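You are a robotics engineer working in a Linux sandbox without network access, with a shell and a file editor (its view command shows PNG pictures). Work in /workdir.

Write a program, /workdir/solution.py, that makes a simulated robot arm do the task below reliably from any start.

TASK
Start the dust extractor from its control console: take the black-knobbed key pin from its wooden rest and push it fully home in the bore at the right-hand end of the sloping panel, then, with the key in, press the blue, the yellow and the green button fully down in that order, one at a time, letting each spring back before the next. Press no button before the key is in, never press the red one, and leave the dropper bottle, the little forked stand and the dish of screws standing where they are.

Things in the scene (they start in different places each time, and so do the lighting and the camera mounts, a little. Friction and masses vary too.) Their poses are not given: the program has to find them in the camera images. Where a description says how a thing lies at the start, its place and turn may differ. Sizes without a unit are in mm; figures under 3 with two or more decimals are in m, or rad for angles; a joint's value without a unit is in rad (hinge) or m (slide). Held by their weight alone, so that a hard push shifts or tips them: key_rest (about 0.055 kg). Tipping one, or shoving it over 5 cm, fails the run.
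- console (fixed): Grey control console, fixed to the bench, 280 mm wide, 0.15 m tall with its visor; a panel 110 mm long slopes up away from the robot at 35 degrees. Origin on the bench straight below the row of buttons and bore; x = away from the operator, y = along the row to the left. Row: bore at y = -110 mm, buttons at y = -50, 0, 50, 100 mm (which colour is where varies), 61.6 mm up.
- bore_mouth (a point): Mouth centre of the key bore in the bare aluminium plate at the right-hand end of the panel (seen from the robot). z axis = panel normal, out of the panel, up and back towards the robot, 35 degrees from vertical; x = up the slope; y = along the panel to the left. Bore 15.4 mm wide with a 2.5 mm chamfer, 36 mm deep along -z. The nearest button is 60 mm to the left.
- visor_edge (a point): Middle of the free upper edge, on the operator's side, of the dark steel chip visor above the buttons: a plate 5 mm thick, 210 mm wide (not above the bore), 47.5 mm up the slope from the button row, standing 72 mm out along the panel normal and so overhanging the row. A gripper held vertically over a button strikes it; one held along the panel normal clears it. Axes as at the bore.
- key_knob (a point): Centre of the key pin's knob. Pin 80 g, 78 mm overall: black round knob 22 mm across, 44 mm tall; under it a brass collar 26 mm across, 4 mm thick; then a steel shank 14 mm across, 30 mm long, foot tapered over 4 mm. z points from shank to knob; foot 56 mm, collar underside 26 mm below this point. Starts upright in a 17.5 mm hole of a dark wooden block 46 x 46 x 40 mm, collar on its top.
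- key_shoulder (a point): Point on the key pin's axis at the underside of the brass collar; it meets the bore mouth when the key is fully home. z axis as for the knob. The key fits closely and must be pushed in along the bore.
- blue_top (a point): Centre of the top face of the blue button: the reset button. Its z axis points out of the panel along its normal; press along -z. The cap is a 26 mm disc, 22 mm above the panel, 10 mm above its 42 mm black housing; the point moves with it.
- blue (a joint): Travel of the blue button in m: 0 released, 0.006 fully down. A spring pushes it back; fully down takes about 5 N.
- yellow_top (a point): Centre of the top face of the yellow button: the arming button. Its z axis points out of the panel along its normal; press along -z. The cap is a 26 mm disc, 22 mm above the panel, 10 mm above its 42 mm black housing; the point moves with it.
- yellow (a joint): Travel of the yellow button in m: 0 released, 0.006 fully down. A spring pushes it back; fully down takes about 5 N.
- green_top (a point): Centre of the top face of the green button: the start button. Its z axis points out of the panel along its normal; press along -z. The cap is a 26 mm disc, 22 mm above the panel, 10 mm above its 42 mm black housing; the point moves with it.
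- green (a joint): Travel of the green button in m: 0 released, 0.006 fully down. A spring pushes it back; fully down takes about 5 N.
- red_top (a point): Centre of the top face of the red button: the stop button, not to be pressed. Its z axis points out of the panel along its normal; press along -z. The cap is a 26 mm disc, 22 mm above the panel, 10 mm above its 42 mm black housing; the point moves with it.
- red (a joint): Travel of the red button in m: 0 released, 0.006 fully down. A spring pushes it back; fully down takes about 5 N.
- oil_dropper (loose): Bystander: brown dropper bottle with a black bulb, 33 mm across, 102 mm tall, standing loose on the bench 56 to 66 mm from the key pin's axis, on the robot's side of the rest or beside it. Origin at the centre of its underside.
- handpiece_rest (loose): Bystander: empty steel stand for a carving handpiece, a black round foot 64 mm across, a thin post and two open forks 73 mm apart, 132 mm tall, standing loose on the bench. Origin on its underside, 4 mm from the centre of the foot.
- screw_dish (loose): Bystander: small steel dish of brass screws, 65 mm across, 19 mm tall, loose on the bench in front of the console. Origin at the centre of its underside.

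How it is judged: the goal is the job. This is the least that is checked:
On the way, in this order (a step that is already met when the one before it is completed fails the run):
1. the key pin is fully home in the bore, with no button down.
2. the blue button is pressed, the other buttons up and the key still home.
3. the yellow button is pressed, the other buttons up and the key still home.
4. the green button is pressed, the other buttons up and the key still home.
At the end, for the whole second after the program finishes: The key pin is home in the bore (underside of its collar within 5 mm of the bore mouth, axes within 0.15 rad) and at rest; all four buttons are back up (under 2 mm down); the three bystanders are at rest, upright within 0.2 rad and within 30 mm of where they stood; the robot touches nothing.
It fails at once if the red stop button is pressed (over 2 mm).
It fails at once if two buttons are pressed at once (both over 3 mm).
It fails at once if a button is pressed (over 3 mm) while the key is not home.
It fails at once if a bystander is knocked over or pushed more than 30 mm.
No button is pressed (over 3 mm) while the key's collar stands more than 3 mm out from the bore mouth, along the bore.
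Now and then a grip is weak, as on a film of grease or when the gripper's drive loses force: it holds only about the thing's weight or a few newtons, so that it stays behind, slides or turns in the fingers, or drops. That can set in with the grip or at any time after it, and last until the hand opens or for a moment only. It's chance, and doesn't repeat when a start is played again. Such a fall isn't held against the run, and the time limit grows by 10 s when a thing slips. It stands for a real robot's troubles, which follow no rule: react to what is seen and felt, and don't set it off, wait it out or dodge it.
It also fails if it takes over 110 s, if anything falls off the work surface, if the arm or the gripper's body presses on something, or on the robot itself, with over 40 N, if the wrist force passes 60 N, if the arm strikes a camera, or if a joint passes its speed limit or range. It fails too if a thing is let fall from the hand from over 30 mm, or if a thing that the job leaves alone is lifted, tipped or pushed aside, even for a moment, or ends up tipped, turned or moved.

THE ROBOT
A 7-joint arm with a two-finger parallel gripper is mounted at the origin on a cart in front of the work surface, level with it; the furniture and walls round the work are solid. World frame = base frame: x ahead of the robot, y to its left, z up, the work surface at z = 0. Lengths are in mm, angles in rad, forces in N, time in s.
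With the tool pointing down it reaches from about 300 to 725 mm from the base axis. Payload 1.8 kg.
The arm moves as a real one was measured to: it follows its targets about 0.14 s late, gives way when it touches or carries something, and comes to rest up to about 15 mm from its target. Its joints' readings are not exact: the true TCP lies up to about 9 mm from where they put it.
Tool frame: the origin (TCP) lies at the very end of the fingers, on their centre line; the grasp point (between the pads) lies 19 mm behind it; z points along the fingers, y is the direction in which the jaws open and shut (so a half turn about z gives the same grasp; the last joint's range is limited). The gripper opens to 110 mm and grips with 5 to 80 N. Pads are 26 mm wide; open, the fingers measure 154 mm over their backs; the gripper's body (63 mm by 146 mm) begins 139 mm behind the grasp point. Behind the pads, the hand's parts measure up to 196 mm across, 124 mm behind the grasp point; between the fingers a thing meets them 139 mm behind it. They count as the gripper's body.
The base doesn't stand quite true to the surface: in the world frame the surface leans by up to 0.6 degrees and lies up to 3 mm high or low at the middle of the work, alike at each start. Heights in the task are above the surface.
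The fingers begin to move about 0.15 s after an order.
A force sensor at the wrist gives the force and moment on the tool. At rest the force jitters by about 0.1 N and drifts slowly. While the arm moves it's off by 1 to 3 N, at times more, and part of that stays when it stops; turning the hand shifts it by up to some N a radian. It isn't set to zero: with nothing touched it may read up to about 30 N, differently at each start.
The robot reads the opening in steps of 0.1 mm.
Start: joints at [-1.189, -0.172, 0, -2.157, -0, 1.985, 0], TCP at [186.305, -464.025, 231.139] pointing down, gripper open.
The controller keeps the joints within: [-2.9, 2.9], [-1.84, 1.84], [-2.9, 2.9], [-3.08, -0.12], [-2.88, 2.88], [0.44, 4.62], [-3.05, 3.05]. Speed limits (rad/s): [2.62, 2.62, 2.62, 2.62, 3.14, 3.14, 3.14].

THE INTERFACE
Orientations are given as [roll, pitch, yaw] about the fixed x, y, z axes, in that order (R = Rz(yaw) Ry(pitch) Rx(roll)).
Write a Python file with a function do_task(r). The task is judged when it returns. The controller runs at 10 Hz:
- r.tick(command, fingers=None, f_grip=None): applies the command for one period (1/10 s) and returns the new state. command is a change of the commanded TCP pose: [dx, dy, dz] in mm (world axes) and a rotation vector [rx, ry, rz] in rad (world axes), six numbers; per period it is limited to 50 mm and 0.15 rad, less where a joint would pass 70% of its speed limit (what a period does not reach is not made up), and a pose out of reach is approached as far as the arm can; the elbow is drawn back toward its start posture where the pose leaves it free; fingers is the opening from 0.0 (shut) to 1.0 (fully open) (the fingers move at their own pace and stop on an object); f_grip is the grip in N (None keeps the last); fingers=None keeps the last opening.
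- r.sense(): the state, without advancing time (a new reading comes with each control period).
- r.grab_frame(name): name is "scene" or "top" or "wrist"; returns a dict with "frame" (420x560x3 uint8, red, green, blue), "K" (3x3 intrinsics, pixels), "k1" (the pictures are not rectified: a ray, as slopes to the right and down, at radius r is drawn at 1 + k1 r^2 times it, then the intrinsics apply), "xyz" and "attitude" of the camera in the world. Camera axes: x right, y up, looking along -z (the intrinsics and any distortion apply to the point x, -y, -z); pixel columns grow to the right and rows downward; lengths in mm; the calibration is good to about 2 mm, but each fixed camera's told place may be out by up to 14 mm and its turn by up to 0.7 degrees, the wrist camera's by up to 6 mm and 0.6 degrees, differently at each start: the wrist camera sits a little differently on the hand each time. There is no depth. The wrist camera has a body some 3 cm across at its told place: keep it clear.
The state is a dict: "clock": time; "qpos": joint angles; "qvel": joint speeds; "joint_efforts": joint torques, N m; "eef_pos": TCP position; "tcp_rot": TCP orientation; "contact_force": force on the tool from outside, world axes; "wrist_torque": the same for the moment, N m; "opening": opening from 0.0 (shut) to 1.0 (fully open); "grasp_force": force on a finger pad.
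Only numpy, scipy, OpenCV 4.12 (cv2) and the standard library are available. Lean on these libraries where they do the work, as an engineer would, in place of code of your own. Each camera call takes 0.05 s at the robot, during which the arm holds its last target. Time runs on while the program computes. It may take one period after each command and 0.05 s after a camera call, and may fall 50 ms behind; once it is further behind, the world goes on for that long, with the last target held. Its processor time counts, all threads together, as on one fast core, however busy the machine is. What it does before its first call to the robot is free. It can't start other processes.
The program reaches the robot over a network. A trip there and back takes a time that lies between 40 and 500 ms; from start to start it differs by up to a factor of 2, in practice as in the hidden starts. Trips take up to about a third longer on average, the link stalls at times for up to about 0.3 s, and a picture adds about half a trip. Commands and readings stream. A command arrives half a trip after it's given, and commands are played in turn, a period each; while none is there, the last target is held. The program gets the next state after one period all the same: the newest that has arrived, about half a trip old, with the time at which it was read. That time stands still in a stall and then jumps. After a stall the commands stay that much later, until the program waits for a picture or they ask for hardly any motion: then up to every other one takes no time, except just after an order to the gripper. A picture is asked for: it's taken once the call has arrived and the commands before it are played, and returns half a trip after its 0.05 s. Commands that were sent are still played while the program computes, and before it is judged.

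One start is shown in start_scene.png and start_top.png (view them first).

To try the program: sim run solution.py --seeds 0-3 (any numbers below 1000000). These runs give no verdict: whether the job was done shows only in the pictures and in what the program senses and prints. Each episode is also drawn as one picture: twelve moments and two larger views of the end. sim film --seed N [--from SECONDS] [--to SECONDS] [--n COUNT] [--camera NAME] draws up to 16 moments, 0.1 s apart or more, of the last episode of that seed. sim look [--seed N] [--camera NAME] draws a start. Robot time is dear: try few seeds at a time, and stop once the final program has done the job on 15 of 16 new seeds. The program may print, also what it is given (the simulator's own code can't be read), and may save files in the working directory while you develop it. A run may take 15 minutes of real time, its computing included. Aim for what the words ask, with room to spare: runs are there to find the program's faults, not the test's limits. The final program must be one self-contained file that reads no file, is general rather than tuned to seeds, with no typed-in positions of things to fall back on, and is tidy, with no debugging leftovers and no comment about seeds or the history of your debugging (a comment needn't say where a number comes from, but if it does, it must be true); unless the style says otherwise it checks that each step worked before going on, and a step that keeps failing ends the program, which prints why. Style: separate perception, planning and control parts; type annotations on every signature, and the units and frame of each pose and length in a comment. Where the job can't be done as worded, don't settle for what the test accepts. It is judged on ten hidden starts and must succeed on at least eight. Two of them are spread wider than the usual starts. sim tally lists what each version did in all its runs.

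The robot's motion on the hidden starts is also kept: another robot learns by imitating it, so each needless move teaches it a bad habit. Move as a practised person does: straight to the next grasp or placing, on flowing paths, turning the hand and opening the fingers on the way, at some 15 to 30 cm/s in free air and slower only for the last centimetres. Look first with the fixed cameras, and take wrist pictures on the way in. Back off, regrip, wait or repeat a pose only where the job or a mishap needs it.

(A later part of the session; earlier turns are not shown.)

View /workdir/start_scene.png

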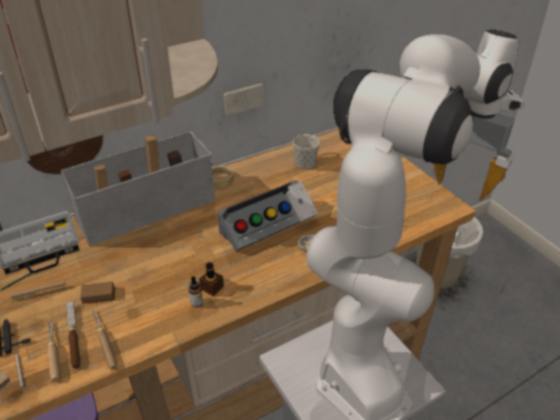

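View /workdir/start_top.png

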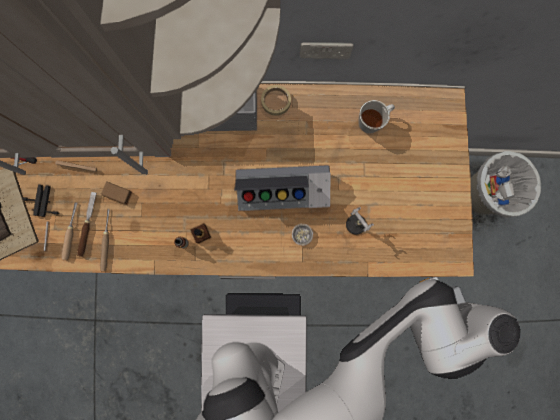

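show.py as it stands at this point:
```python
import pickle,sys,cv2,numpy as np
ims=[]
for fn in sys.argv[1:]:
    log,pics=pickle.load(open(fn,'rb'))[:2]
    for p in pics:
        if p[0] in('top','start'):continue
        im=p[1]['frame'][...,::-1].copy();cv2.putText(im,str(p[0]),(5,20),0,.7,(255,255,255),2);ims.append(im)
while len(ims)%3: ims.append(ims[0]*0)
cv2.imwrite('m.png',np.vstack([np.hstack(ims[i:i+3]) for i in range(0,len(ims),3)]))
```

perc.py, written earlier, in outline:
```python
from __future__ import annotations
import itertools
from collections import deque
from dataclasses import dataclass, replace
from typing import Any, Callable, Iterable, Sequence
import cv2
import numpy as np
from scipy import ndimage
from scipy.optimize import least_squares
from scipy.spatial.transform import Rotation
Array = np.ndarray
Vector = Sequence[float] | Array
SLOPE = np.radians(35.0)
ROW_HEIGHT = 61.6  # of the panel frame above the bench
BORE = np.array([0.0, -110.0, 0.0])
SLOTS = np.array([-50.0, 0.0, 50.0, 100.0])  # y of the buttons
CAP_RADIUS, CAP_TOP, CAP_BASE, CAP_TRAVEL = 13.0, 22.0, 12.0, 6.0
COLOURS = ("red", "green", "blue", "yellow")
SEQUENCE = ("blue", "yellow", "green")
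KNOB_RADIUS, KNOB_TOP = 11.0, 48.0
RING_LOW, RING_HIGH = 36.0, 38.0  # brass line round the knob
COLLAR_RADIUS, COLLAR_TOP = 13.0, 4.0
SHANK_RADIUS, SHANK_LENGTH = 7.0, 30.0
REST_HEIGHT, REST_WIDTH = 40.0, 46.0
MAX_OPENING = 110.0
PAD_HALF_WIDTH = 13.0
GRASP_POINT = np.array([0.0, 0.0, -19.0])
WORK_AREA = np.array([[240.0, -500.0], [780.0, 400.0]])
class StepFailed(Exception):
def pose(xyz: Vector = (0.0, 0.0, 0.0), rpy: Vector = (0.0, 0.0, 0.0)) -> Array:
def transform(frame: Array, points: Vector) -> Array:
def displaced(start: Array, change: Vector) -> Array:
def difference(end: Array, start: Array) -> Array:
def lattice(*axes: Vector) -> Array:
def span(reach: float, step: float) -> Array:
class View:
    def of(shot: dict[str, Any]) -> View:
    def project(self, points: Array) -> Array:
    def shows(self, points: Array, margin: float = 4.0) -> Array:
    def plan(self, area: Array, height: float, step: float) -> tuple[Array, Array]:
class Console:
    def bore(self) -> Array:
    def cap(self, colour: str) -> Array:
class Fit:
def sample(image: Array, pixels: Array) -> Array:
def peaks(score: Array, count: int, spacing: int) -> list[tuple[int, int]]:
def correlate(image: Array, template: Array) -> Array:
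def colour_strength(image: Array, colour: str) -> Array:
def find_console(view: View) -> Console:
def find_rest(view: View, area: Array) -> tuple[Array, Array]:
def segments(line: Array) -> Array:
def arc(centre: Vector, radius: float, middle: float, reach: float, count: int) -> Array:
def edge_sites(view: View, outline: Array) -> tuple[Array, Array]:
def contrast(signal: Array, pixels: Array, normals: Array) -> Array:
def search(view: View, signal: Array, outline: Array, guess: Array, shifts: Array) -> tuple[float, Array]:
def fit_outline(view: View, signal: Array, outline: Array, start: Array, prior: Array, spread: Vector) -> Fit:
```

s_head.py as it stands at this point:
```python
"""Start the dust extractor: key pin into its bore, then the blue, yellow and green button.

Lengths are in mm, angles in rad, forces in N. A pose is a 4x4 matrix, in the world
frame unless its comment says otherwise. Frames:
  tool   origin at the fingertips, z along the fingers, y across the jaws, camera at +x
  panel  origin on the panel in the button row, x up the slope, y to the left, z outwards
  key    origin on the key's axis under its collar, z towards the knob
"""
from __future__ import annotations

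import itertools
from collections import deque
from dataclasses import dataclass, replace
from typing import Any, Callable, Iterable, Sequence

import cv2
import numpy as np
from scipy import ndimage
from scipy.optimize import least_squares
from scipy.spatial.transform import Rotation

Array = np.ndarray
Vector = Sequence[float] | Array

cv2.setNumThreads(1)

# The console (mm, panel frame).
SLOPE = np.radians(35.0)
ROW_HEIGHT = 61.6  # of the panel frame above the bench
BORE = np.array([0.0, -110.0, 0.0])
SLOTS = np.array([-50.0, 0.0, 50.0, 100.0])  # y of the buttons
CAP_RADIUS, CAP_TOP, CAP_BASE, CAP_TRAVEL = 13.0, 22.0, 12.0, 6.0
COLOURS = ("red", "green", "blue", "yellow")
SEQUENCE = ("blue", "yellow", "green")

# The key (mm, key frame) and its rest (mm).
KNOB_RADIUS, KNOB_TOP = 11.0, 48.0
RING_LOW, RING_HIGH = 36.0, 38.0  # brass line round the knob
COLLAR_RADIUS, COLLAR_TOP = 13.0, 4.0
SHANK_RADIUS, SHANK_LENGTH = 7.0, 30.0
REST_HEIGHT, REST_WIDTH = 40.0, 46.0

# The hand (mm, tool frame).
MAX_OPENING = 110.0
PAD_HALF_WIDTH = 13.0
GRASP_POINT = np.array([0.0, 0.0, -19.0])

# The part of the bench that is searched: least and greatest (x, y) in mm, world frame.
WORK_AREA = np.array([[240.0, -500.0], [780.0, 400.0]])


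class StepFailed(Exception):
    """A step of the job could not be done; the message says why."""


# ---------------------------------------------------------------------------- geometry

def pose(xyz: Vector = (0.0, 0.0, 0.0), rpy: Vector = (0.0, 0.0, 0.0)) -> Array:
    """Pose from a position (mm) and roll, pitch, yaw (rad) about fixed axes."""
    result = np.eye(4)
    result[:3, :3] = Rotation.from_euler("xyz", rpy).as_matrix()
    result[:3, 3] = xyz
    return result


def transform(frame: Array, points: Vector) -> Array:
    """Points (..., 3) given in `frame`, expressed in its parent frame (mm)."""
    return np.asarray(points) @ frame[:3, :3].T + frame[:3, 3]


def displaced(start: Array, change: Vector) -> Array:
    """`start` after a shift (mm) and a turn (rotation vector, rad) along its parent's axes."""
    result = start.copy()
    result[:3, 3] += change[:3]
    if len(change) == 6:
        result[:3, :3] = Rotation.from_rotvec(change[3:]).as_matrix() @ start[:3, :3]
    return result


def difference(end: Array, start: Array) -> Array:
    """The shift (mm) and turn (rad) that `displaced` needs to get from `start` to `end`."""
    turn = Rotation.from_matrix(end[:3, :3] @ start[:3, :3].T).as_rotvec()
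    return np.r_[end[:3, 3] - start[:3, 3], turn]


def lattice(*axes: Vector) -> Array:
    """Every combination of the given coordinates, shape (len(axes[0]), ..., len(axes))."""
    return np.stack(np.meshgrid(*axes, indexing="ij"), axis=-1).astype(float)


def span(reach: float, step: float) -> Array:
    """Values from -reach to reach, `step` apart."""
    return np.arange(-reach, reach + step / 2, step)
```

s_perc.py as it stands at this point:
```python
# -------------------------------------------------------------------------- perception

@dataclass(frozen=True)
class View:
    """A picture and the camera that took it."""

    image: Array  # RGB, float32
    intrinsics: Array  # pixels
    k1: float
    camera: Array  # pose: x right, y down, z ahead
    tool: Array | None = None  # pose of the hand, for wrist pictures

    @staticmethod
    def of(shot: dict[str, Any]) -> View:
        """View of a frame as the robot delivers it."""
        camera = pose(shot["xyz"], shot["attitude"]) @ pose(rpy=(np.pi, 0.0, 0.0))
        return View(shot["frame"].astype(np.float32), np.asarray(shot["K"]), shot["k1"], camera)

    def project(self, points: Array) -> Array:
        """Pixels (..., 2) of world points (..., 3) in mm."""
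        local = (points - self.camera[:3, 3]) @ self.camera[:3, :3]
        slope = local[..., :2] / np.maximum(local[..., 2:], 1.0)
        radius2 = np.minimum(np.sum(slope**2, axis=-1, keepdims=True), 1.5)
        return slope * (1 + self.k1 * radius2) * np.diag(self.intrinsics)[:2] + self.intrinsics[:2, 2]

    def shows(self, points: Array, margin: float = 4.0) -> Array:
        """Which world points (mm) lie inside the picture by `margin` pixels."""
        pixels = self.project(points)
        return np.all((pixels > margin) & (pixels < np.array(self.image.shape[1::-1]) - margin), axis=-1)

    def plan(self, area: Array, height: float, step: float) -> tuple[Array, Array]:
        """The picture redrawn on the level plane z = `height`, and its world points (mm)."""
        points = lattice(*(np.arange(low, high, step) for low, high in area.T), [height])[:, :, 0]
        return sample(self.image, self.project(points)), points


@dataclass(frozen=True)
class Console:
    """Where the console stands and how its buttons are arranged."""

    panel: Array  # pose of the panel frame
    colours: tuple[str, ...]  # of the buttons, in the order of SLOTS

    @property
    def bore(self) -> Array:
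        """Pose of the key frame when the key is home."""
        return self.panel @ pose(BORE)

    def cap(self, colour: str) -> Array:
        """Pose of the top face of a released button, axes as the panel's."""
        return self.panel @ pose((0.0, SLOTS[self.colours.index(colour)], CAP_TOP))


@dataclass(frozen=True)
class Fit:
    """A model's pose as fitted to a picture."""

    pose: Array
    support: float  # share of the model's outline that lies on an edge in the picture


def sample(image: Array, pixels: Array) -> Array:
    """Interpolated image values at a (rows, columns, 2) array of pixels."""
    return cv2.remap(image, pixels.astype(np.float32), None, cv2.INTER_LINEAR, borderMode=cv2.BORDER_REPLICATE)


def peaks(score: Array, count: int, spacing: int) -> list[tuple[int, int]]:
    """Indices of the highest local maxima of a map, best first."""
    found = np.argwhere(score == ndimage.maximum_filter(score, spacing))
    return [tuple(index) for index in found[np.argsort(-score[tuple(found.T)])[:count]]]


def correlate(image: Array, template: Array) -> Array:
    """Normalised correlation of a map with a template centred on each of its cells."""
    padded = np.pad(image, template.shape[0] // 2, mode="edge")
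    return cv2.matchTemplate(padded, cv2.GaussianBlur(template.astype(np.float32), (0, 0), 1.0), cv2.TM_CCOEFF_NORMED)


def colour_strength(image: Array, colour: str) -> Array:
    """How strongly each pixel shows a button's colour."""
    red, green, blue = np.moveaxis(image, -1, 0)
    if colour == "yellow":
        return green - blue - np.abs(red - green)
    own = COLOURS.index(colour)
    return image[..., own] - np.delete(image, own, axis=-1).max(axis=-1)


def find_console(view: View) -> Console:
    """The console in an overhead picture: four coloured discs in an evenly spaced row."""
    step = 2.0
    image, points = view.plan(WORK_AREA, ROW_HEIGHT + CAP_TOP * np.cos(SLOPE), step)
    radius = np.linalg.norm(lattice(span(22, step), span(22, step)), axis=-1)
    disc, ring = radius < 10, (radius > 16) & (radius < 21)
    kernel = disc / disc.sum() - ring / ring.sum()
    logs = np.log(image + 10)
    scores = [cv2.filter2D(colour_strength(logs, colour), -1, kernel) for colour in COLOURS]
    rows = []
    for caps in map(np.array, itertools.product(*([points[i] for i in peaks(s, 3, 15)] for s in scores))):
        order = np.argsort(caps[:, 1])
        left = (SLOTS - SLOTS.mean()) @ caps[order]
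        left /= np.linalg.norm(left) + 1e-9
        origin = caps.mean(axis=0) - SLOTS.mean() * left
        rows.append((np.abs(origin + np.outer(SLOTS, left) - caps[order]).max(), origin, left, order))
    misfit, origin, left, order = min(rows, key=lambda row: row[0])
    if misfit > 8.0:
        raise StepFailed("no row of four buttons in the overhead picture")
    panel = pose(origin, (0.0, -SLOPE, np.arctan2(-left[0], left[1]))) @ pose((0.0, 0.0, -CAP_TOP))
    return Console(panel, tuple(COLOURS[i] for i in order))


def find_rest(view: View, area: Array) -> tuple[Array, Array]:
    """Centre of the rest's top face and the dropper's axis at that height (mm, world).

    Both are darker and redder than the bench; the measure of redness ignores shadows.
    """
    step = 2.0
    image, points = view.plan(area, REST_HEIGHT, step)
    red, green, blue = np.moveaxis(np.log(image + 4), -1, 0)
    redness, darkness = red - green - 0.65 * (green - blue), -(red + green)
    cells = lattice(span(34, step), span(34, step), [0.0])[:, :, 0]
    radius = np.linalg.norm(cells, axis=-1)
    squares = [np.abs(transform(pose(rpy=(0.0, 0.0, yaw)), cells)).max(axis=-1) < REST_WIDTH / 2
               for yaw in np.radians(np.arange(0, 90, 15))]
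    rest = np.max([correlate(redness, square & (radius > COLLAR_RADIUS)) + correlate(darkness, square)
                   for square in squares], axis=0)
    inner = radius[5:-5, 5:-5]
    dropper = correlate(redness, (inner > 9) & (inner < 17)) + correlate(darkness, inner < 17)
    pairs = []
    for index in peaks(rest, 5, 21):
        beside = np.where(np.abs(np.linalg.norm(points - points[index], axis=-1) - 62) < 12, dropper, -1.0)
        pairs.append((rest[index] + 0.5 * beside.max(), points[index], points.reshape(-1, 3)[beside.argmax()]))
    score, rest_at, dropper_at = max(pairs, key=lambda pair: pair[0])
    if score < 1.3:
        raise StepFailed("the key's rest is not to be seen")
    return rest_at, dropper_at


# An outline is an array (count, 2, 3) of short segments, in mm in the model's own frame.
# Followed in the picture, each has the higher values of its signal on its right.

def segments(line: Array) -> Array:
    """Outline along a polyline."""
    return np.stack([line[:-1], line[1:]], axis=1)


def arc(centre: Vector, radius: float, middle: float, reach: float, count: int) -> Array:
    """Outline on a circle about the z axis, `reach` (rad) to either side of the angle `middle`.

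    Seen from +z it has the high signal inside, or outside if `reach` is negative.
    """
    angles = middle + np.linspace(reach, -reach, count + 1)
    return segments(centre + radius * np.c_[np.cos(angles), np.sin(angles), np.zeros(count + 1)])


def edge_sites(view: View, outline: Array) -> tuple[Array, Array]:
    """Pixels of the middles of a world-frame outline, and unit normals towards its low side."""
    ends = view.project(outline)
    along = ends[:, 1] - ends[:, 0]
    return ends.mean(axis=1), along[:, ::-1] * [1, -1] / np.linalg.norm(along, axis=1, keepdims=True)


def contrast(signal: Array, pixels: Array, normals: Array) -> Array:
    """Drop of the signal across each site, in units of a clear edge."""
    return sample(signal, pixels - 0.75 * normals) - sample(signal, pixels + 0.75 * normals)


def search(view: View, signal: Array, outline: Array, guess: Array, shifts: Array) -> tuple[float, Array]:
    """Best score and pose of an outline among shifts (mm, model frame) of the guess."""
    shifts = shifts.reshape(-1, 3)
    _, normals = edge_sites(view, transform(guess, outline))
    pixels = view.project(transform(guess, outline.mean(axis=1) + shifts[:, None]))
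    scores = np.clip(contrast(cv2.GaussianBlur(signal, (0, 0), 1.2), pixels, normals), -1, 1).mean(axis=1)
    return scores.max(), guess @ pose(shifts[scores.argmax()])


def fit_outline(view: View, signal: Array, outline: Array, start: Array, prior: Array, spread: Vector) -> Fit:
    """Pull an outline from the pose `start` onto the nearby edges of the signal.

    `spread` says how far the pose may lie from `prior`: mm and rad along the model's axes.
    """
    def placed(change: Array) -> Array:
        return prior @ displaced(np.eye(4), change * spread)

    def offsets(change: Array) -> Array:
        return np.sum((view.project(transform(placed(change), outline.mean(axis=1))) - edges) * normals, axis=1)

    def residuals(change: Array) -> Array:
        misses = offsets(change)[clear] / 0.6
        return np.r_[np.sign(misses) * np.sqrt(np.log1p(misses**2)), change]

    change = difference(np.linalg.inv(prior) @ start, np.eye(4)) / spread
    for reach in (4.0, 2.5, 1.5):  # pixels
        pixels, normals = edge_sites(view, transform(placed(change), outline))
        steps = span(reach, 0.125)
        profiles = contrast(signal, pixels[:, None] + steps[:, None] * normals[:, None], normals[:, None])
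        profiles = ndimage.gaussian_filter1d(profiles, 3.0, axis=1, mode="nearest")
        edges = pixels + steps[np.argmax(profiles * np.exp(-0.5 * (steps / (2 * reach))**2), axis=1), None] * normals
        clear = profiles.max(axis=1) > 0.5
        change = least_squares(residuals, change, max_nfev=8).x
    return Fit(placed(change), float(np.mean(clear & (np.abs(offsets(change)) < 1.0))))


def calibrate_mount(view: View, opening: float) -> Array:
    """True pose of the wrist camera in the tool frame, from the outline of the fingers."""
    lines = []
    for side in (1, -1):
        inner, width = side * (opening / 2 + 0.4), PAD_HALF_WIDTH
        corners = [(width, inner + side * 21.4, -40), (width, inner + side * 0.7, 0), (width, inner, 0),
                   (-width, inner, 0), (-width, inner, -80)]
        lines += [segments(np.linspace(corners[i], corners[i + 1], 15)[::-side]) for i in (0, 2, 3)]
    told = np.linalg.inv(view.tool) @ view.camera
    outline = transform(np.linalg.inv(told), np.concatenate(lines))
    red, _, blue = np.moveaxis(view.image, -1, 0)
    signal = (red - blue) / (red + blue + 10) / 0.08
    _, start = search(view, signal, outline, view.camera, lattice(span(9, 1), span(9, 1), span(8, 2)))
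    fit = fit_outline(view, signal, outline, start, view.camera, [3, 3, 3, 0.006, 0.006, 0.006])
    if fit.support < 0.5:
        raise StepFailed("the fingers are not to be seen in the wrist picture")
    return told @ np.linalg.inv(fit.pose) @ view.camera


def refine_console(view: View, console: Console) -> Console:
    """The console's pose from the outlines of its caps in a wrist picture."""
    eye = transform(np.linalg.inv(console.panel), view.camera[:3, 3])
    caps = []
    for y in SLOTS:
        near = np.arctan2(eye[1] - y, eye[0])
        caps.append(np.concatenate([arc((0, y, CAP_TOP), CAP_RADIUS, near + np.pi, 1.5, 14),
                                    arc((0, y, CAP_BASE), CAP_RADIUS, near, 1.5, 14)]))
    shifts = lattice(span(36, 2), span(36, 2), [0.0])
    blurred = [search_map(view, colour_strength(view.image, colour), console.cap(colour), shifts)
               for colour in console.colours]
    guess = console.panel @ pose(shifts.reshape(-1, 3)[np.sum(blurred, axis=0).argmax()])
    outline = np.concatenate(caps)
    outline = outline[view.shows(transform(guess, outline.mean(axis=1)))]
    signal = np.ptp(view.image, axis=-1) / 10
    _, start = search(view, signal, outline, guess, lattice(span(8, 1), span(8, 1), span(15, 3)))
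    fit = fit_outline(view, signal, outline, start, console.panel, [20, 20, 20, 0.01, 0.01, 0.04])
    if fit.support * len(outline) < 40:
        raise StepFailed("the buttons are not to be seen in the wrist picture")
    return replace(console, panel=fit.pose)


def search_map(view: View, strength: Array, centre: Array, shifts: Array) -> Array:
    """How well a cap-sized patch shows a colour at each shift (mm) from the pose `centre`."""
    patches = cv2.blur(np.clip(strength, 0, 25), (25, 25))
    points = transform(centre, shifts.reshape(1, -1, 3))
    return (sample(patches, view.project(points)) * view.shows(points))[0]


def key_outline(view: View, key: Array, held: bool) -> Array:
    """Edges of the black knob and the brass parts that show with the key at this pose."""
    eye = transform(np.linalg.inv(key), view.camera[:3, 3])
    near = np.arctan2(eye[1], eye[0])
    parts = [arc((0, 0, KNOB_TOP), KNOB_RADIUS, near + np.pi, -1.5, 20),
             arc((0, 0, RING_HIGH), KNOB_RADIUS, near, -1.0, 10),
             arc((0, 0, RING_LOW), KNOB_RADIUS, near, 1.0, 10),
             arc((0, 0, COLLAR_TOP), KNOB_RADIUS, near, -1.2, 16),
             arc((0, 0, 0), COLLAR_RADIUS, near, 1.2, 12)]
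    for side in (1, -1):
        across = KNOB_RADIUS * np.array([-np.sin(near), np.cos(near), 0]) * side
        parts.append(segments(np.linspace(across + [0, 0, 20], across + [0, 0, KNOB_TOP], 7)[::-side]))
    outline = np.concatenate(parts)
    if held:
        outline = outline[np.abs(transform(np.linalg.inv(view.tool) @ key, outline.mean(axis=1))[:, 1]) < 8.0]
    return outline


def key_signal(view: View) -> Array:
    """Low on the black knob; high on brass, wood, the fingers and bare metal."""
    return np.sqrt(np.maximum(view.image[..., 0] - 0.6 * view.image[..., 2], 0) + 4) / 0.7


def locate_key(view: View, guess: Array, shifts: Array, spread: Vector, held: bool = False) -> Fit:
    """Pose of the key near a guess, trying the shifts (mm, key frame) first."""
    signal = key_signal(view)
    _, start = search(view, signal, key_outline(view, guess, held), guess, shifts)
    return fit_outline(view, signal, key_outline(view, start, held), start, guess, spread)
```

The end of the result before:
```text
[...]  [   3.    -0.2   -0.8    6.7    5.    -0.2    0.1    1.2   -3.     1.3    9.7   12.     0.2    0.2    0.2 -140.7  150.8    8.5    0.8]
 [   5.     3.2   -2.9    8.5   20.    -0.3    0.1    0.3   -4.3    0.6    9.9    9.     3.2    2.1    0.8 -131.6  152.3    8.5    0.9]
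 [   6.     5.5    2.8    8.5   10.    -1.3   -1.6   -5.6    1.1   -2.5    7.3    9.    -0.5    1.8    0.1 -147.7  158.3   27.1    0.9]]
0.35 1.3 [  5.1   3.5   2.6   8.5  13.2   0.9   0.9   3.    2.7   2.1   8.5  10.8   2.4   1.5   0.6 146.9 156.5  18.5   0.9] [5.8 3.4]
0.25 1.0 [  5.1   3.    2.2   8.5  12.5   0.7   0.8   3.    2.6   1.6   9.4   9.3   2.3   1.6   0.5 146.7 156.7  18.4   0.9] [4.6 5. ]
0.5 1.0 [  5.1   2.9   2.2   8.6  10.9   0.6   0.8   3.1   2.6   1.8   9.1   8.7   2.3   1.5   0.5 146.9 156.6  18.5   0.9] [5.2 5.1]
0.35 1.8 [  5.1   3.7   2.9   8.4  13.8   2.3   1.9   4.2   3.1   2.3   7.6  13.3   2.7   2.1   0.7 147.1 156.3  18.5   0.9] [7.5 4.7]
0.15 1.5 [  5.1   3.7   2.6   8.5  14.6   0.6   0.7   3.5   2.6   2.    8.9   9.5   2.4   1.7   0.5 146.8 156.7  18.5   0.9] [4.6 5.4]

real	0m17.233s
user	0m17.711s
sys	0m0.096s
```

```bash
cd /workdir; python3 - <<'E'
s=open('s_ctrl.py').read().replace('0.35, 1.3','0.3, 1.0');open('s_ctrl.py','w').write(s)
s=open('s_head.py').read().replace('-110.0, 0.0])','-113.4, 0.0])\nBORE_RADIUS, CHAMFER = 7.7, 2.5');open('s_head.py','w').write(s)
s=open('s_perc.py').read()
s=s.replace("outline = np.concatenate(caps)","outline = np.concatenate([*caps, arc(BORE - [0, 0, CHAMFER], BORE_RADIUS, 0.0, np.pi, 24)])")
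s=s.replace("np.ptp(view.image, axis=-1) / 10","(view.image.max(axis=-1) - 1.7 * view.image.min(axis=-1)) / 10")
open('s_perc.py','w').write(s)
E
cat > s_job.py <<'E'
# ------------------------------------------------------------------------------ the job
class Job:
    def __init__(self, robot):
        self.arm = a = Arm(robot)
        top = a.look("top")
        self.console = find_console(top)
        self.rest, self.dropper = find_rest(top, WORK_AREA)
        view = replace(a.look("wrist"), tool=a.tool)
        self.told = np.linalg.inv(view.tool) @ view.camera
        self.mount = calibrate_mount(view, a.opening)
    def look(self):
        view = self.arm.look("wrist")
        tool = view.camera @ np.linalg.inv(self.told)
        return replace(view, tool=tool, camera=tool @ self.mount)
    def push(self, frame, travel, force):
        a=self.arm; zero=a.force; n=frame[:3,2]
        for i in range(int(travel/3)):
            a.step(raised(a.goal,frame,-3.),False)
            f=a.state['contact_force']-zero
            if f@n>force: break
        print(' push',i,f@frame[:3,:3])
    def run(self):
        a=self.arm
        G=standing_key(self.rest,self.dropper)@KEY_GRASP
        a.set_fingers(50)
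        h=at_height(G,135)
        a.move([route(a.goal,h[:3,3]+[0,-40,45],h,.9),h],blend=50)
        v=self.look()
        rest,dropper=find_rest(v,self.rest[:2]+[[-120],[120]])
        K=standing_key(self.rest,self.dropper);K[:3,3]=rest
        f=locate_key(v,K,lattice(span(8,1),span(8,1),span(9,3)),[10,10,6,.005,.005,.005])
        K=f.pose;print('key',self.rest,rest,K[:3,3],f.support)
        self.console=replace(self.console,panel=displaced(self.console.panel,K[:3,3]-self.rest))
        G=K@KEY_GRASP
        a.move([at_height(G,110),G],CAREFUL,20)
        a.hold_until(lambda:np.linalg.norm(difference(a.tool,G)[:3])<2.5,15)
        print('grasp err',difference(a.tool,G),a.state['clock'])
        a.set_fingers(0,40)
        a.hold_until(lambda:a.state['grasp_force']>5,15,False)
        held=np.linalg.inv(a.tool)@K;held[1,3]=0
        B=self.console.bore;H=B@KEY_GRASP
        a.move([at_height(a.goal,TRAVEL_HEIGHT),raised(H,B,110),raised(H,B,68)],blend=45)
        v=self.look();c=refine_console(v,self.console);print('console',c.panel[:3,3],difference(c.panel,self.console.panel));self.console=c
        f=locate_key(v,v.tool@held,lattice(span(6,1),span(3,1),[0]),[4,2,3,.02,.05,.001],True)
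        h2=np.linalg.inv(v.tool)@f.pose;print('held',difference(h2,held),f.support,a.opening)
        B=c.bore;H=B@np.linalg.inv(h2)
        foot=lambda:transform(np.linalg.inv(B)@a.tool@h2,[0,0,-30])
        a.move([raised(H,B,56),raised(H,B,36)],40,10);t=a.state['clock']
        a.hold_until(lambda:False,4)
        a.hold_until(lambda:np.linalg.norm(foot()[:2])<1.5,20);print('foot',foot(),a.state['clock']-t)
        self.push(B,75,12);a.hold_until(lambda:False,6,False);print('foot',foot(),a.force)
        if foot()[2]>-20: return
        a.set_fingers(36);a.move([raised(H,B,0)],trimming=False);a.hold_until(lambda:a.opening>30,10,False)
        a.move([raised(H,B,62)],150)
        v=self.look();c=refine_console(v,self.console);print('console',difference(c.panel,self.console.panel));self.console=c
        f=locate_key(v,c.bore,lattice([0],[0],np.arange(-6,30,1)),[.5,.5,10,.005,.005,.001]);print('home',difference(np.linalg.inv(c.bore)@f.pose,np.eye(4)),f.support)
        a.set_fingers(0)
        pts=[]
        for col in SEQUENCE:
            C=c.cap(col);T=C@BUTTON_TOUCH
            a.move(pts+[raised(T,C,40 if not pts else 28),raised(T,C,6)],200,15)
            self.push(C,45,8);print(col,(np.linalg.inv(C)@a.tool)[:3,3]-BUTTON_TOUCH[:3,3],a.state['clock'])
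            pts=[raised(T,C,28)]
        a.move([raised(T,C,80)],200)
def do_task(r):
    Job(r).run()
E
cat > rec.py <<'E'


import pickle as _pk, os as _os, hashlib as _hl
np.set_printoptions(precision=2,suppress=True,linewidth=200)
_task=do_task
class _Rec:
    def __init__(s,r):
        s.r=r;s.log=[];s.pics=[];st=r.sense();s.p=np.array(st['eef_pos']);s.R=pose(rpy=st['tcp_rot'])[:3,:3];s.s0=st
    def sense(s): return s.r.sense()
    def tick(s,c,f=None,g=None):
        st=s.r.tick(c,f,g);s.p=s.p+c[:3];s.R=Rotation.from_rotvec(c[3:]).as_matrix()@s.R;s.log.append((s.p,s.R,dict(st,f=f)));return st
    def grab_frame(s,n):
        f=s.r.grab_frame(n);s.pics.append((n+str(len(s.pics)) if s.pics else 'top',f,s.r.sense(),len(s.log)));return f
def do_task(r):
    q=_Rec(r)
    try: _task(q)
    finally:
        fn='data/%s_%s.pkl'%(_TAG,_hl.md5(np.round(q.pics[0][1]['xyz'],3).tobytes()).hexdigest()[:4]);print(fn)
        _pk.dump((q.log,q.pics),open(fn,'wb'))
E
cat > build.sh <<'E'
cat s_head.py s_perc.py > perc.py
cat s_head.py s_perc.py s_plan.py s_ctrl.py s_job.py > solution.py
(cat solution.py rec.py; echo "_TAG='$1'") > dev.py
E
sh build.sh a; python3 t_p.py | grep -v '^[hlp]'; sim run dev.py --seeds 3-5
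```

```text
('blue', 'green', 'yellow', 'red') [575.8  -25.62  61.6 ] [408. 138.  40.]
[ 3.65  3.61  0.05 -0.   -0.    0.  ] 0.057604074478149414
c1 [590.34 -43.73  61.12] [0.63 0.22 0.86] 0.10913968086242676
[-3.64  0.   22.23] [-0.81 -1.04  2.24 -0.    0.01  0.  ] 0.7659574468085106
c2 [590.26 -43.29  60.28] [0.62 0.36 0.57] 0.09942150115966797
[-3.64  0.   22.23] [-0.77 -1.18  2.18 -0.    0.01  0.  ] 0.7659574468085106
('red', 'blue', 'yellow', 'green') [ 564.39 -105.01   61.6 ] [ 484. -296.   40.]
[ 6.   -1.01 -1.83  0.   -0.   -0.01] 0.04278111457824707
c1 [ 557.86 -106.42   59.49] [ 1.38 -0.59  0.89] 0.10498976707458496
[-3.81  0.   20.44] [-0.5  -0.84  1.53  0.01  0.01 -0.  ] 0.8260869565217391
c2 [ 556.18 -107.32   61.6 ] [0.9  0.01 0.36] 0.10287737846374512
[-3.81  0.   20.44] [-0.51 -0.82  1.48  0.01  0.01 -0.  ] 0.8260869565217391
seed 3: stopped at 4.93 s: the arm or the gripper's body pressed on something with over 40 N (arm wrist2 on wall_cabinets_c19) (4.93 s, 0.19 s of it while the program computed)
  peaks (forces smoothed over 0.04 s; joint_speed as a share of its limit): {'wrist_N': 8.13, 'joint_speed': 0.2}
  printed:
    data/a_3699.pkl
seed 4: ran (16.81 s, 0.37 s of it while the program computed)
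  peaks (forces smoothed over 0.04 s; joint_speed as a share of its limit): {'wrist_N': 24.06, 'joint_speed': 0.24}
  printed:
    key [ 376. -334.   40.] [ 398. -348.   40.] [ 393.05 -354.11   29.06] 0.7625
    grasp err [-0.87  2.01  1.06  0.    0.    0.  ] 7.1
    console [ 573.66 -121.91   62.52] [-0.22 17.36 11.85  0.01 -0.    0.02]
    held [-0.41 -1.04 -3.05 -0.01  0.04  0.  ] 0.8125 19.51529411764706
    foot [-0.22  0.73  6.45] 0.7917000000000005
     push 14 [-1.25  0.82 14.68]
    foot [-0.01  1.32 -8.4 ] [-19.59   3.71  15.71]
    data/a_b205.pkl
seed 5: ran (17.12 s, 0.32 s of it while the program computed)
  peaks (forces smoothed over 0.04 s; joint_speed as a share of its limit): {'wrist_N': 25.29, 'joint_speed': 0.28}
  printed:
    key [426. 130.  40.] [438. 134.  40.] [427.86 140.07  27.33] 0.7375
    grasp err [ 1.08  0.71  1.07  0.    0.01 -0.  ] 7.1333
    console [548.06  -5.63  61.3 ] [ 4.29 -6.5  12.37  0.   -0.    0.  ]
    held [-2.09 -0.77 -1.46 -0.02  0.05  0.01] 0.7727272727272727 20.092669683257917
    foot [-1.42  0.44  6.89] 1.0084
     push 13 [-0.97 -0.15 13.07]
    foot [-0.26  0.15 -7.85] [-14.33  -4.17  16.07]
    data/a_6867.pkl
seed 3 drawn, picture: /workdir/pics/film_7_3.png
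seed 4 drawn, picture: /workdir/pics/film_7_4.png
seed 5 drawn, picture: /workdir/pics/film_7_5.png
3 run
```

```bash
cd /workdir; python3 show.py data/a_b205.pkl data/a_6867.pkl; cat > lg.py <<'E'
from perc import *
import pickle,sys
np.set_printoptions(precision=1,suppress=True,linewidth=200)
log,pics=pickle.load(open(sys.argv[1],'rb'));c=find_console(View.of(pics[0][1]));R=c.panel[:3,:3];at={p[3] for p in pics}
a,b=int(sys.argv[2]),int(sys.argv[3]) if len(sys.argv)>3 else None
for i in list(range(len(log)))[a:b]:
    p,Rc,s=log[i]
    if i in at:print('PIC')
    T=pose(s['eef_pos'],s['tcp_rot']);i0=np.linalg.inv(c.panel)
    print(i,'%.2f'%s['clock'],transform(i0,p),transform(i0,s['eef_pos']),np.degrees(Rotation.from_matrix(T[:3,:3]@LEANING[:3,:3].T@R.T).as_rotvec()@R) if 0 else np.degrees(Rotation.from_matrix(T[:3,:3]@pose(rpy=(np.pi,np.radians(17),0))[:3,:3].T@R.T).as_rotvec()@R),'F',s['contact_force']@R,'M',s['wrist_torque']@R*10,'%.1f %.0f'%(s['opening']*110,s['grasp_force']))
E
python3 lg.py data/a_b205.pkl -50; python3 lg.py data/a_6867.pkl -25; python3 -c "
import pickle,numpy as np
log,pics=pickle.load(open('data/a_3699.pkl','rb'));s=log[-1][2];print(s['eef_pos'],s['tcp_rot'],s['qpos'],log[-1][0])"
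```

View /workdir/pics/film_7_3.png

View /workdir/m.png

```text
74 9.45 [  -0.2 -157.   114.4] [  -8.9 -238.5  141.4] [13.2 23.5 43. ] F [-4.3 -1.1  0.8] M [ 2.2  0.4 -2.2] 19.5 40
75 9.57 [   2.2 -144.7  108.8] [  -8.1 -224.1  131.1] [11.7 20.5 37.2] F [-4.5 -2.2  1.7] M [ 1.5  1.3 -1.7] 19.5 40
76 9.65 [   3.9 -136.2   98.6] [  -7.5 -213.8  124.3] [10.5 18.4 33. ] F [-4.4 -2.9  0.8] M [ 1.1  2.  -1.4] 19.5 40
77 9.75 [   4.9 -131.6   84.6] [  -5.8 -201.6  117.6] [ 9.1 15.7 28. ] F [-4.1 -1.8  1.5] M [ 0.4  3.1 -1. ] 19.5 40
78 9.91 [   5.2 -129.8   72.6] [  -1.1 -181.5  109.1] [ 6.5 11.3 19.9] F [-5.7 -2.9  2.1] M [-0.2  5.  -0.5] 19.5 40
79 9.97 [   5.3 -129.3   64.7] [   0.7 -173.9  106.3] [ 5.5  9.6 17. ] F [-5.2 -4.2  1.5] M [-0.3  5.7 -0.3] 19.5 40
80 10.10 [   5.3 -129.2   61.2] [   4.1 -156.7   99.7] [ 3.4  5.9 10.4] F [-6.6 -1.6  1.3] M [-0.2  7.3 -0.4] 19.5 40
81 10.21 [   5.3 -129.2   61.3] [   4.9 -144.6   93. ] [2.  3.5 6.3] F [-4.6  0.6  1.6] M [ 0.2  8.7 -0.4] 19.5 40
PIC
82 11.05 [   8.2 -128.4   60.9] [  -4.  -131.2   61.9] [0.1 0.9 1.2] F [-5.3 -1.6  1. ] M [-0.3  9.6 -0.2] 19.5 40
83 11.15 [  10.6 -126.5   60.4] [  -4.  -131.2   61.9] [0.1 0.9 1.2] F [-5.4 -1.7  0.9] M [-0.4  9.7 -0.2] 19.5 40
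84 11.24 [  12.7 -123.4   59.7] [  -4.  -131.2   61.9] [0.1 0.9 1.2] F [-5.5 -1.6  0.9] M [-0.4  9.6 -0.2] 19.5 40
85 11.32 [  14.4 -120.2   59.1] [  -4.  -131.2   61.9] [0.1 0.9 1.2] F [-5.3 -1.7  0.8] M [-0.4  9.6 -0.2] 19.5 40
86 11.43 [  15.8 -117.5   58. ] [  -3.7 -131.1   61.9] [0.1 0.9 1.1] F [-5.5 -1.7  0.9] M [-0.4  9.9 -0.1] 19.5 40
87 11.53 [  16.7 -115.4   56.3] [  -2.3 -130.4   61.9] [0.1 0.7 0.9] F [-6.  -1.4  0.5] M [-0.5 10.1 -0.1] 19.5 40
88 11.62 [  17.8 -113.9   53.8] [  -0.2 -129.3   61.9] [0.  0.6 0.8] F [-6.1 -1.9  0.8] M [-0.7 10.  -0.1] 19.5 40
89 11.75 [  18.5 -113.1   50.6] [   4.2 -126.    62. ] [0.1 0.4 0.7] F [-5.3 -1.3  0.5] M [-0.6  9.8 -0. ] 19.5 40
90 11.85 [  18.2 -113.1   46.7] [   6.5 -122.6   61.7] [0.3 0.5 0.7] F [-5.1 -2.3  1.3] M [-0.4  9.9 -0.1] 19.5 40
91 11.94 [  17.7 -113.3   42.5] [   8.2 -119.7   61. ] [0.5 0.7 0.6] F [-4.6 -2.1  1.5] M [-0.4  9.7 -0.1] 19.5 40
92 12.03 [  17.3 -113.6   38.7] [   9.7 -117.4   59.6] [0.7 0.8 0.6] F [-4.9 -2.3  0.7] M [-0.5  9.6  0. ] 19.5 40
93 12.15 [  16.8 -113.8   36.7] [  11.  -115.5   56.9] [0.9 1.  0.6] F [-5.2 -1.9  1.3] M [-0.5  9.5  0. ] 19.5 40
94 12.25 [  16.5 -113.9   36.7] [  11.1 -114.5   53.8] [1.  1.1 0.6] F [-5.3 -0.7  0.4] M [-0.6  9.4  0.1] 19.5 40
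95 12.30 [  16.5 -113.9   37. ] [  10.8 -114.1   52.1] [1.  1.3 0.6] F [-6.  -2.   0.9] M [-0.6  9.2  0. ] 19.5 40
96 12.45 [  16.5 -113.9   37.1] [   9.1 -113.6   46.5] [1.2 1.8 0.5] F [-5.3 -1.9  0.7] M [-0.8  9.3  0.2] 19.5 40
97 12.54 [  16.9 -114.    37. ] [   8.  -113.4   43.1] [1.3 2.  0.5] F [-5.  -2.3  0.4] M [-0.8  9.1  0.2] 19.5 40
98 12.62 [  17.4 -114.1   36.8] [   7.4 -113.5   40.9] [1.4 2.2 0.4] F [-5.2 -1.4  0.7] M [-0.9  9.1  0.3] 19.5 40
99 12.68 [  17.8 -114.3   36.7] [   7.1 -113.5   39.7] [1.4 2.3 0.4] F [-5.  -1.2  0.5] M [-0.9  9.   0.2] 19.5 40
100 12.74 [  18.  -114.4   36.7] [   7.2 -113.6   38.8] [1.4 2.3 0.4] F [-5.6 -1.8  0.7] M [-0.9  9.   0.2] 19.5 40
101 12.88 [  18.2 -114.5   36.8] [   8.  -113.8   38.5] [1.4 2.3 0.4] F [-5.  -1.7  1. ] M [-0.9  9.1  0.2] 19.5 40
102 13.04 [  18.1 -114.5   36.9] [   9.1 -113.8   38.6] [1.4 2.2 0.4] F [-5.1 -1.8  0.8] M [-1.   9.   0.3] 19.5 40
103 13.14 [  18.1 -114.4   33.9] [   9.5 -113.7   38.6] [1.4 2.2 0.4] F [-5.2 -1.5  0.9] M [-0.9  9.1  0.2] 19.5 40
104 13.23 [  18.1 -114.4   30.9] [   9.7 -113.5   38.6] [1.4 2.2 0.4] F [-5.3 -1.5  0.9] M [-0.9  9.1  0.2] 19.5 40
105 13.30 [  18.1 -114.3   27.9] [   9.8 -113.5   38.6] [1.4 2.2 0.4] F [-5.2 -1.6  1.1] M [-0.8  9.   0.3] 19.5 40
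106 13.45 [  18.1 -114.3   24.9] [   9.9 -113.3   38.6] [1.4 2.2 0.4] F [-5.  -1.6  0.9] M [-0.8  9.2  0.2] 19.5 40
107 13.52 [  18.1 -114.2   21.9] [   9.9 -113.1   38.6] [1.4 2.2 0.4] F [-5.1 -1.7  1. ] M [-0.8  9.1  0.2] 19.5 40
108 13.62 [  18.1 -114.2   18.9] [   9.7 -112.9   38. ] [1.4 2.2 0.4] F [-5.6 -1.4  1. ] M [-0.8  9.2  0.3] 19.5 40
109 13.73 [  18.1 -114.1   15.9] [   9.6 -112.6   35.8] [1.4 2.2 0.4] F [-5.4 -1.8  1.1] M [-0.8  9.1  0.1] 19.5 40
110 13.82 [  18.1 -114.1   12.9] [   9.5 -112.6   33.5] [1.4 2.2 0.4] F [-5.2 -2.   0.5] M [-0.8  9.   0.3] 19.5 40
111 13.94 [  18.1 -114.     9.9] [   9.1 -112.5   29.5] [1.4 2.3 0.5] F [-5.4 -2.   0.7] M [-0.9  9.   0.2] 19.5 40
112 14.04 [  18.1 -114.     6.9] [   9.  -112.5   26.1] [1.4 2.3 0.5] F [-5.2 -0.7  0.9] M [-0.9  9.1  0.2] 19.5 40
113 14.14 [  18.2 -113.9    3.9] [   9.  -112.7   24.4] [1.4 2.3 0.5] F [-6.1 -0.6 10.3] M [ 2.5 23.  -0.4] 19.5 40
114 14.26 [  18.2 -113.9    0.9] [   9.2 -112.9   24.4] [1.4 2.3 0.5] F [-6.2 -0.9 12.1] M [ 2.9 24.4 -0.4] 19.5 40
115 14.33 [  18.2 -113.8   -2.1] [   9.2 -112.9   24.4] [1.4 2.3 0.5] F [-6.4 -1.1 11.9] M [ 2.3 24.6 -0.3] 19.5 40
116 14.42 [  18.2 -113.8   -5.1] [   9.2 -112.9   24.4] [1.4 2.3 0.5] F [-6.2 -1.1 12.5] M [ 1.9 24.9 -0.2] 19.5 40
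117 14.53 [  18.2 -113.7   -8.1] [   9.3 -112.9   24.3] [1.4 2.3 0.5] F [-6.5 -1.  15.4] M [ 2.8 28.9 -0.3] 19.5 40
118 14.61 [  18.2 -113.7   -8.1] [   9.3 -112.9   24.2] [1.4 2.3 0.5] F [-6.5 -1.  17.4] M [ 3.3 31.2 -0.4] 19.5 40
119 14.70 [  18.2 -113.7   -8.1] [   9.3 -112.9   24.1] [1.4 2.3 0.5] F [-7.  -0.9 19.6] M [ 3.9 34.5 -0.5] 19.5 40
120 14.81 [  18.2 -113.7   -8.1] [   9.4 -112.9   24. ] [1.4 2.3 0.5] F [-7.1 -0.9 22.3] M [ 4.6 38.  -0.5] 19.5 40
121 14.88 [  18.2 -113.7   -8.1] [   9.4 -113.    23.9] [1.4 2.3 0.5] F [-7.2 -0.5 23.9] M [ 5.1 40.7 -0.6] 19.5 40
122 14.95 [  18.2 -113.7   -8.1] [   9.4 -113.    23.8] [1.4 2.3 0.5] F [-7.4 -0.6 25.6] M [ 5.3 42.5 -0.6] 19.5 40
123 15.12 [  18.2 -113.7   -8.1] [   9.4 -113.    23.8] [1.4 2.3 0.4] F [-7.4 -0.7 25.4] M [ 5.1 42.5 -0.6] 19.5 40
100 12.91 [   9.1 -113.6   42.1] [  -1.5 -107.9   45. ] [ 1.   3.3 -0. ] F [-0.2 -5.5 -2.8] M [-3.3  6.   2.5] 20.1 40
101 13.05 [   9.4 -113.8   42.2] [  -1.1 -108.7   44.3] [ 1.   3.4 -0. ] F [-0.2 -5.5 -2.2] M [-3.4  6.1  2.5] 20.1 40
102 13.15 [   9.6 -113.7   42.1] [  -0.4 -109.2   44.3] [ 1.   3.3 -0. ] F [-0.6 -5.4 -2.2] M [-3.5  6.1  2.5] 20.1 40
103 13.25 [   9.7 -113.7   42. ] [   0.5 -109.5   44.4] [ 1.   3.2 -0. ] F [-0.3 -5.5 -2.2] M [-3.5  6.   2.4] 20.1 40
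104 13.34 [   9.8 -113.6   41.8] [   1.1 -109.8   44.5] [ 1.   3.2 -0. ] F [ 0.1 -5.6 -2.2] M [-3.5  6.   2.5] 20.1 40
105 13.46 [   9.8 -113.6   38.8] [   1.6 -110.2   44.6] [ 1.   3.1 -0.1] F [ 0.1 -5.7 -2.1] M [-3.4  6.1  2.6] 20.1 40
106 13.56 [   9.8 -113.6   35.8] [   1.9 -110.5   44.7] [ 1.   3.1 -0.1] F [-0.  -5.7 -1.9] M [-3.5  6.2  2.5] 20.1 40
107 13.65 [   9.8 -113.6   32.8] [   2.  -110.7   44.7] [ 1.   3.1 -0.1] F [-0.2 -5.7 -2.3] M [-3.6  6.1  2.5] 20.1 40
108 13.75 [   9.8 -113.6   29.8] [   2.2 -110.7   44.8] [ 1.   3.1 -0.1] F [ 0.  -5.8 -2.4] M [-3.5  6.1  2.5] 20.1 40
109 13.84 [   9.8 -113.6   26.8] [   2.3 -110.7   44.8] [ 1.   3.1 -0.1] F [ 0.1 -5.8 -2.4] M [-3.6  6.1  2.5] 20.1 40
110 13.95 [   9.8 -113.6   23.8] [   2.3 -110.5   44.5] [ 1.   3.1 -0.1] F [ 0.1 -5.7 -2.1] M [-3.5  6.3  2.5] 20.1 40
111 14.05 [   9.8 -113.6   20.8] [   2.4 -110.3   43.2] [ 1.1  3.  -0.1] F [-0.1 -5.8 -2.3] M [-3.6  6.2  2.5] 20.1 40
112 14.14 [   9.8 -113.5   17.8] [   2.4 -110.2   41.1] [ 1.1  3.  -0.1] F [-0.7 -5.5 -1.3] M [-3.5  6.2  2.5] 20.1 40
113 14.23 [   9.8 -113.5   14.8] [   2.3 -110.1   38.3] [ 1.1  3.  -0.1] F [ 0.5 -5.3 -2.2] M [-3.4  6.2  2.5] 20.1 40
114 14.33 [   9.9 -113.5   11.8] [   2.  -110.1   35.1] [ 1.1  3.  -0.1] F [ 0.3 -5.6 -2. ] M [-3.5  6.2  2.5] 20.1 40
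115 14.45 [   9.9 -113.5    8.8] [   1.9 -110.1   31.2] [ 1.   3.1 -0.1] F [ 0.1 -5.6 -2.1] M [-3.5  6.2  2.6] 20.1 40
116 14.55 [   9.9 -113.5    5.8] [   2.1 -110.3   30.4] [ 1.1  3.1 -0.1] F [-1.1 -5.2  9.7] M [-0.7 23.9  1.9] 20.1 40
117 14.65 [   9.9 -113.5    2.8] [   2.1 -110.3   30.4] [ 1.1  3.1 -0.1] F [-1.2 -5.4  9.8] M [-1.7 24.6  2.3] 20.1 40
118 14.76 [   9.9 -113.5   -0.2] [   2.1 -110.3   30.4] [ 1.2  3.1 -0.2] F [-1.3 -5.7 10.9] M [-2.2 25.5  2.5] 20.1 40
119 14.86 [   9.9 -113.5   -0.2] [   2.  -110.3   30.3] [ 1.2  3.1 -0.2] F [-1.3 -5.8 12.5] M [-2.5 26.9  2.6] 20.1 40
120 14.95 [   9.9 -113.5   -0.2] [   2.  -110.3   30.2] [ 1.3  3.1 -0.2] F [-1.4 -5.8 15.1] M [-2.3 30.7  2.7] 20.1 40
121 15.03 [   9.9 -113.5   -0.2] [   2.1 -110.3   30.1] [ 1.3  3.1 -0.2] F [-1.8 -5.4 17.7] M [-2.  34.   2.7] 20.1 40
122 15.13 [   9.9 -113.5   -0.2] [   2.1 -110.3   30. ] [ 1.3  3.  -0.2] F [-1.8 -5.8 20.4] M [-1.9 37.7  2.8] 20.1 40
123 15.19 [   9.9 -113.5   -0.2] [   2.1 -110.4   29.9] [ 1.4  3.  -0.3] F [-2.3 -5.6 22.2] M [-1.7 40.   2.8] 20.1 40
124 15.26 [   9.9 -113.5   -0.2] [   2.2 -110.4   29.8] [ 1.4  3.  -0.3] F [-2.5 -5.8 24. ] M [-1.5 42.9  2.8] 20.1 40
[418.26182524  11.72218311 185.86215263] [3.06653115 0.22073521 0.46858475] [-0.34336984 -0.22363496  0.45583861 -2.28795802 -0.05561813  1.90781201
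 -0.35997842] [460.98657596 118.84690104 142.25640913]
```

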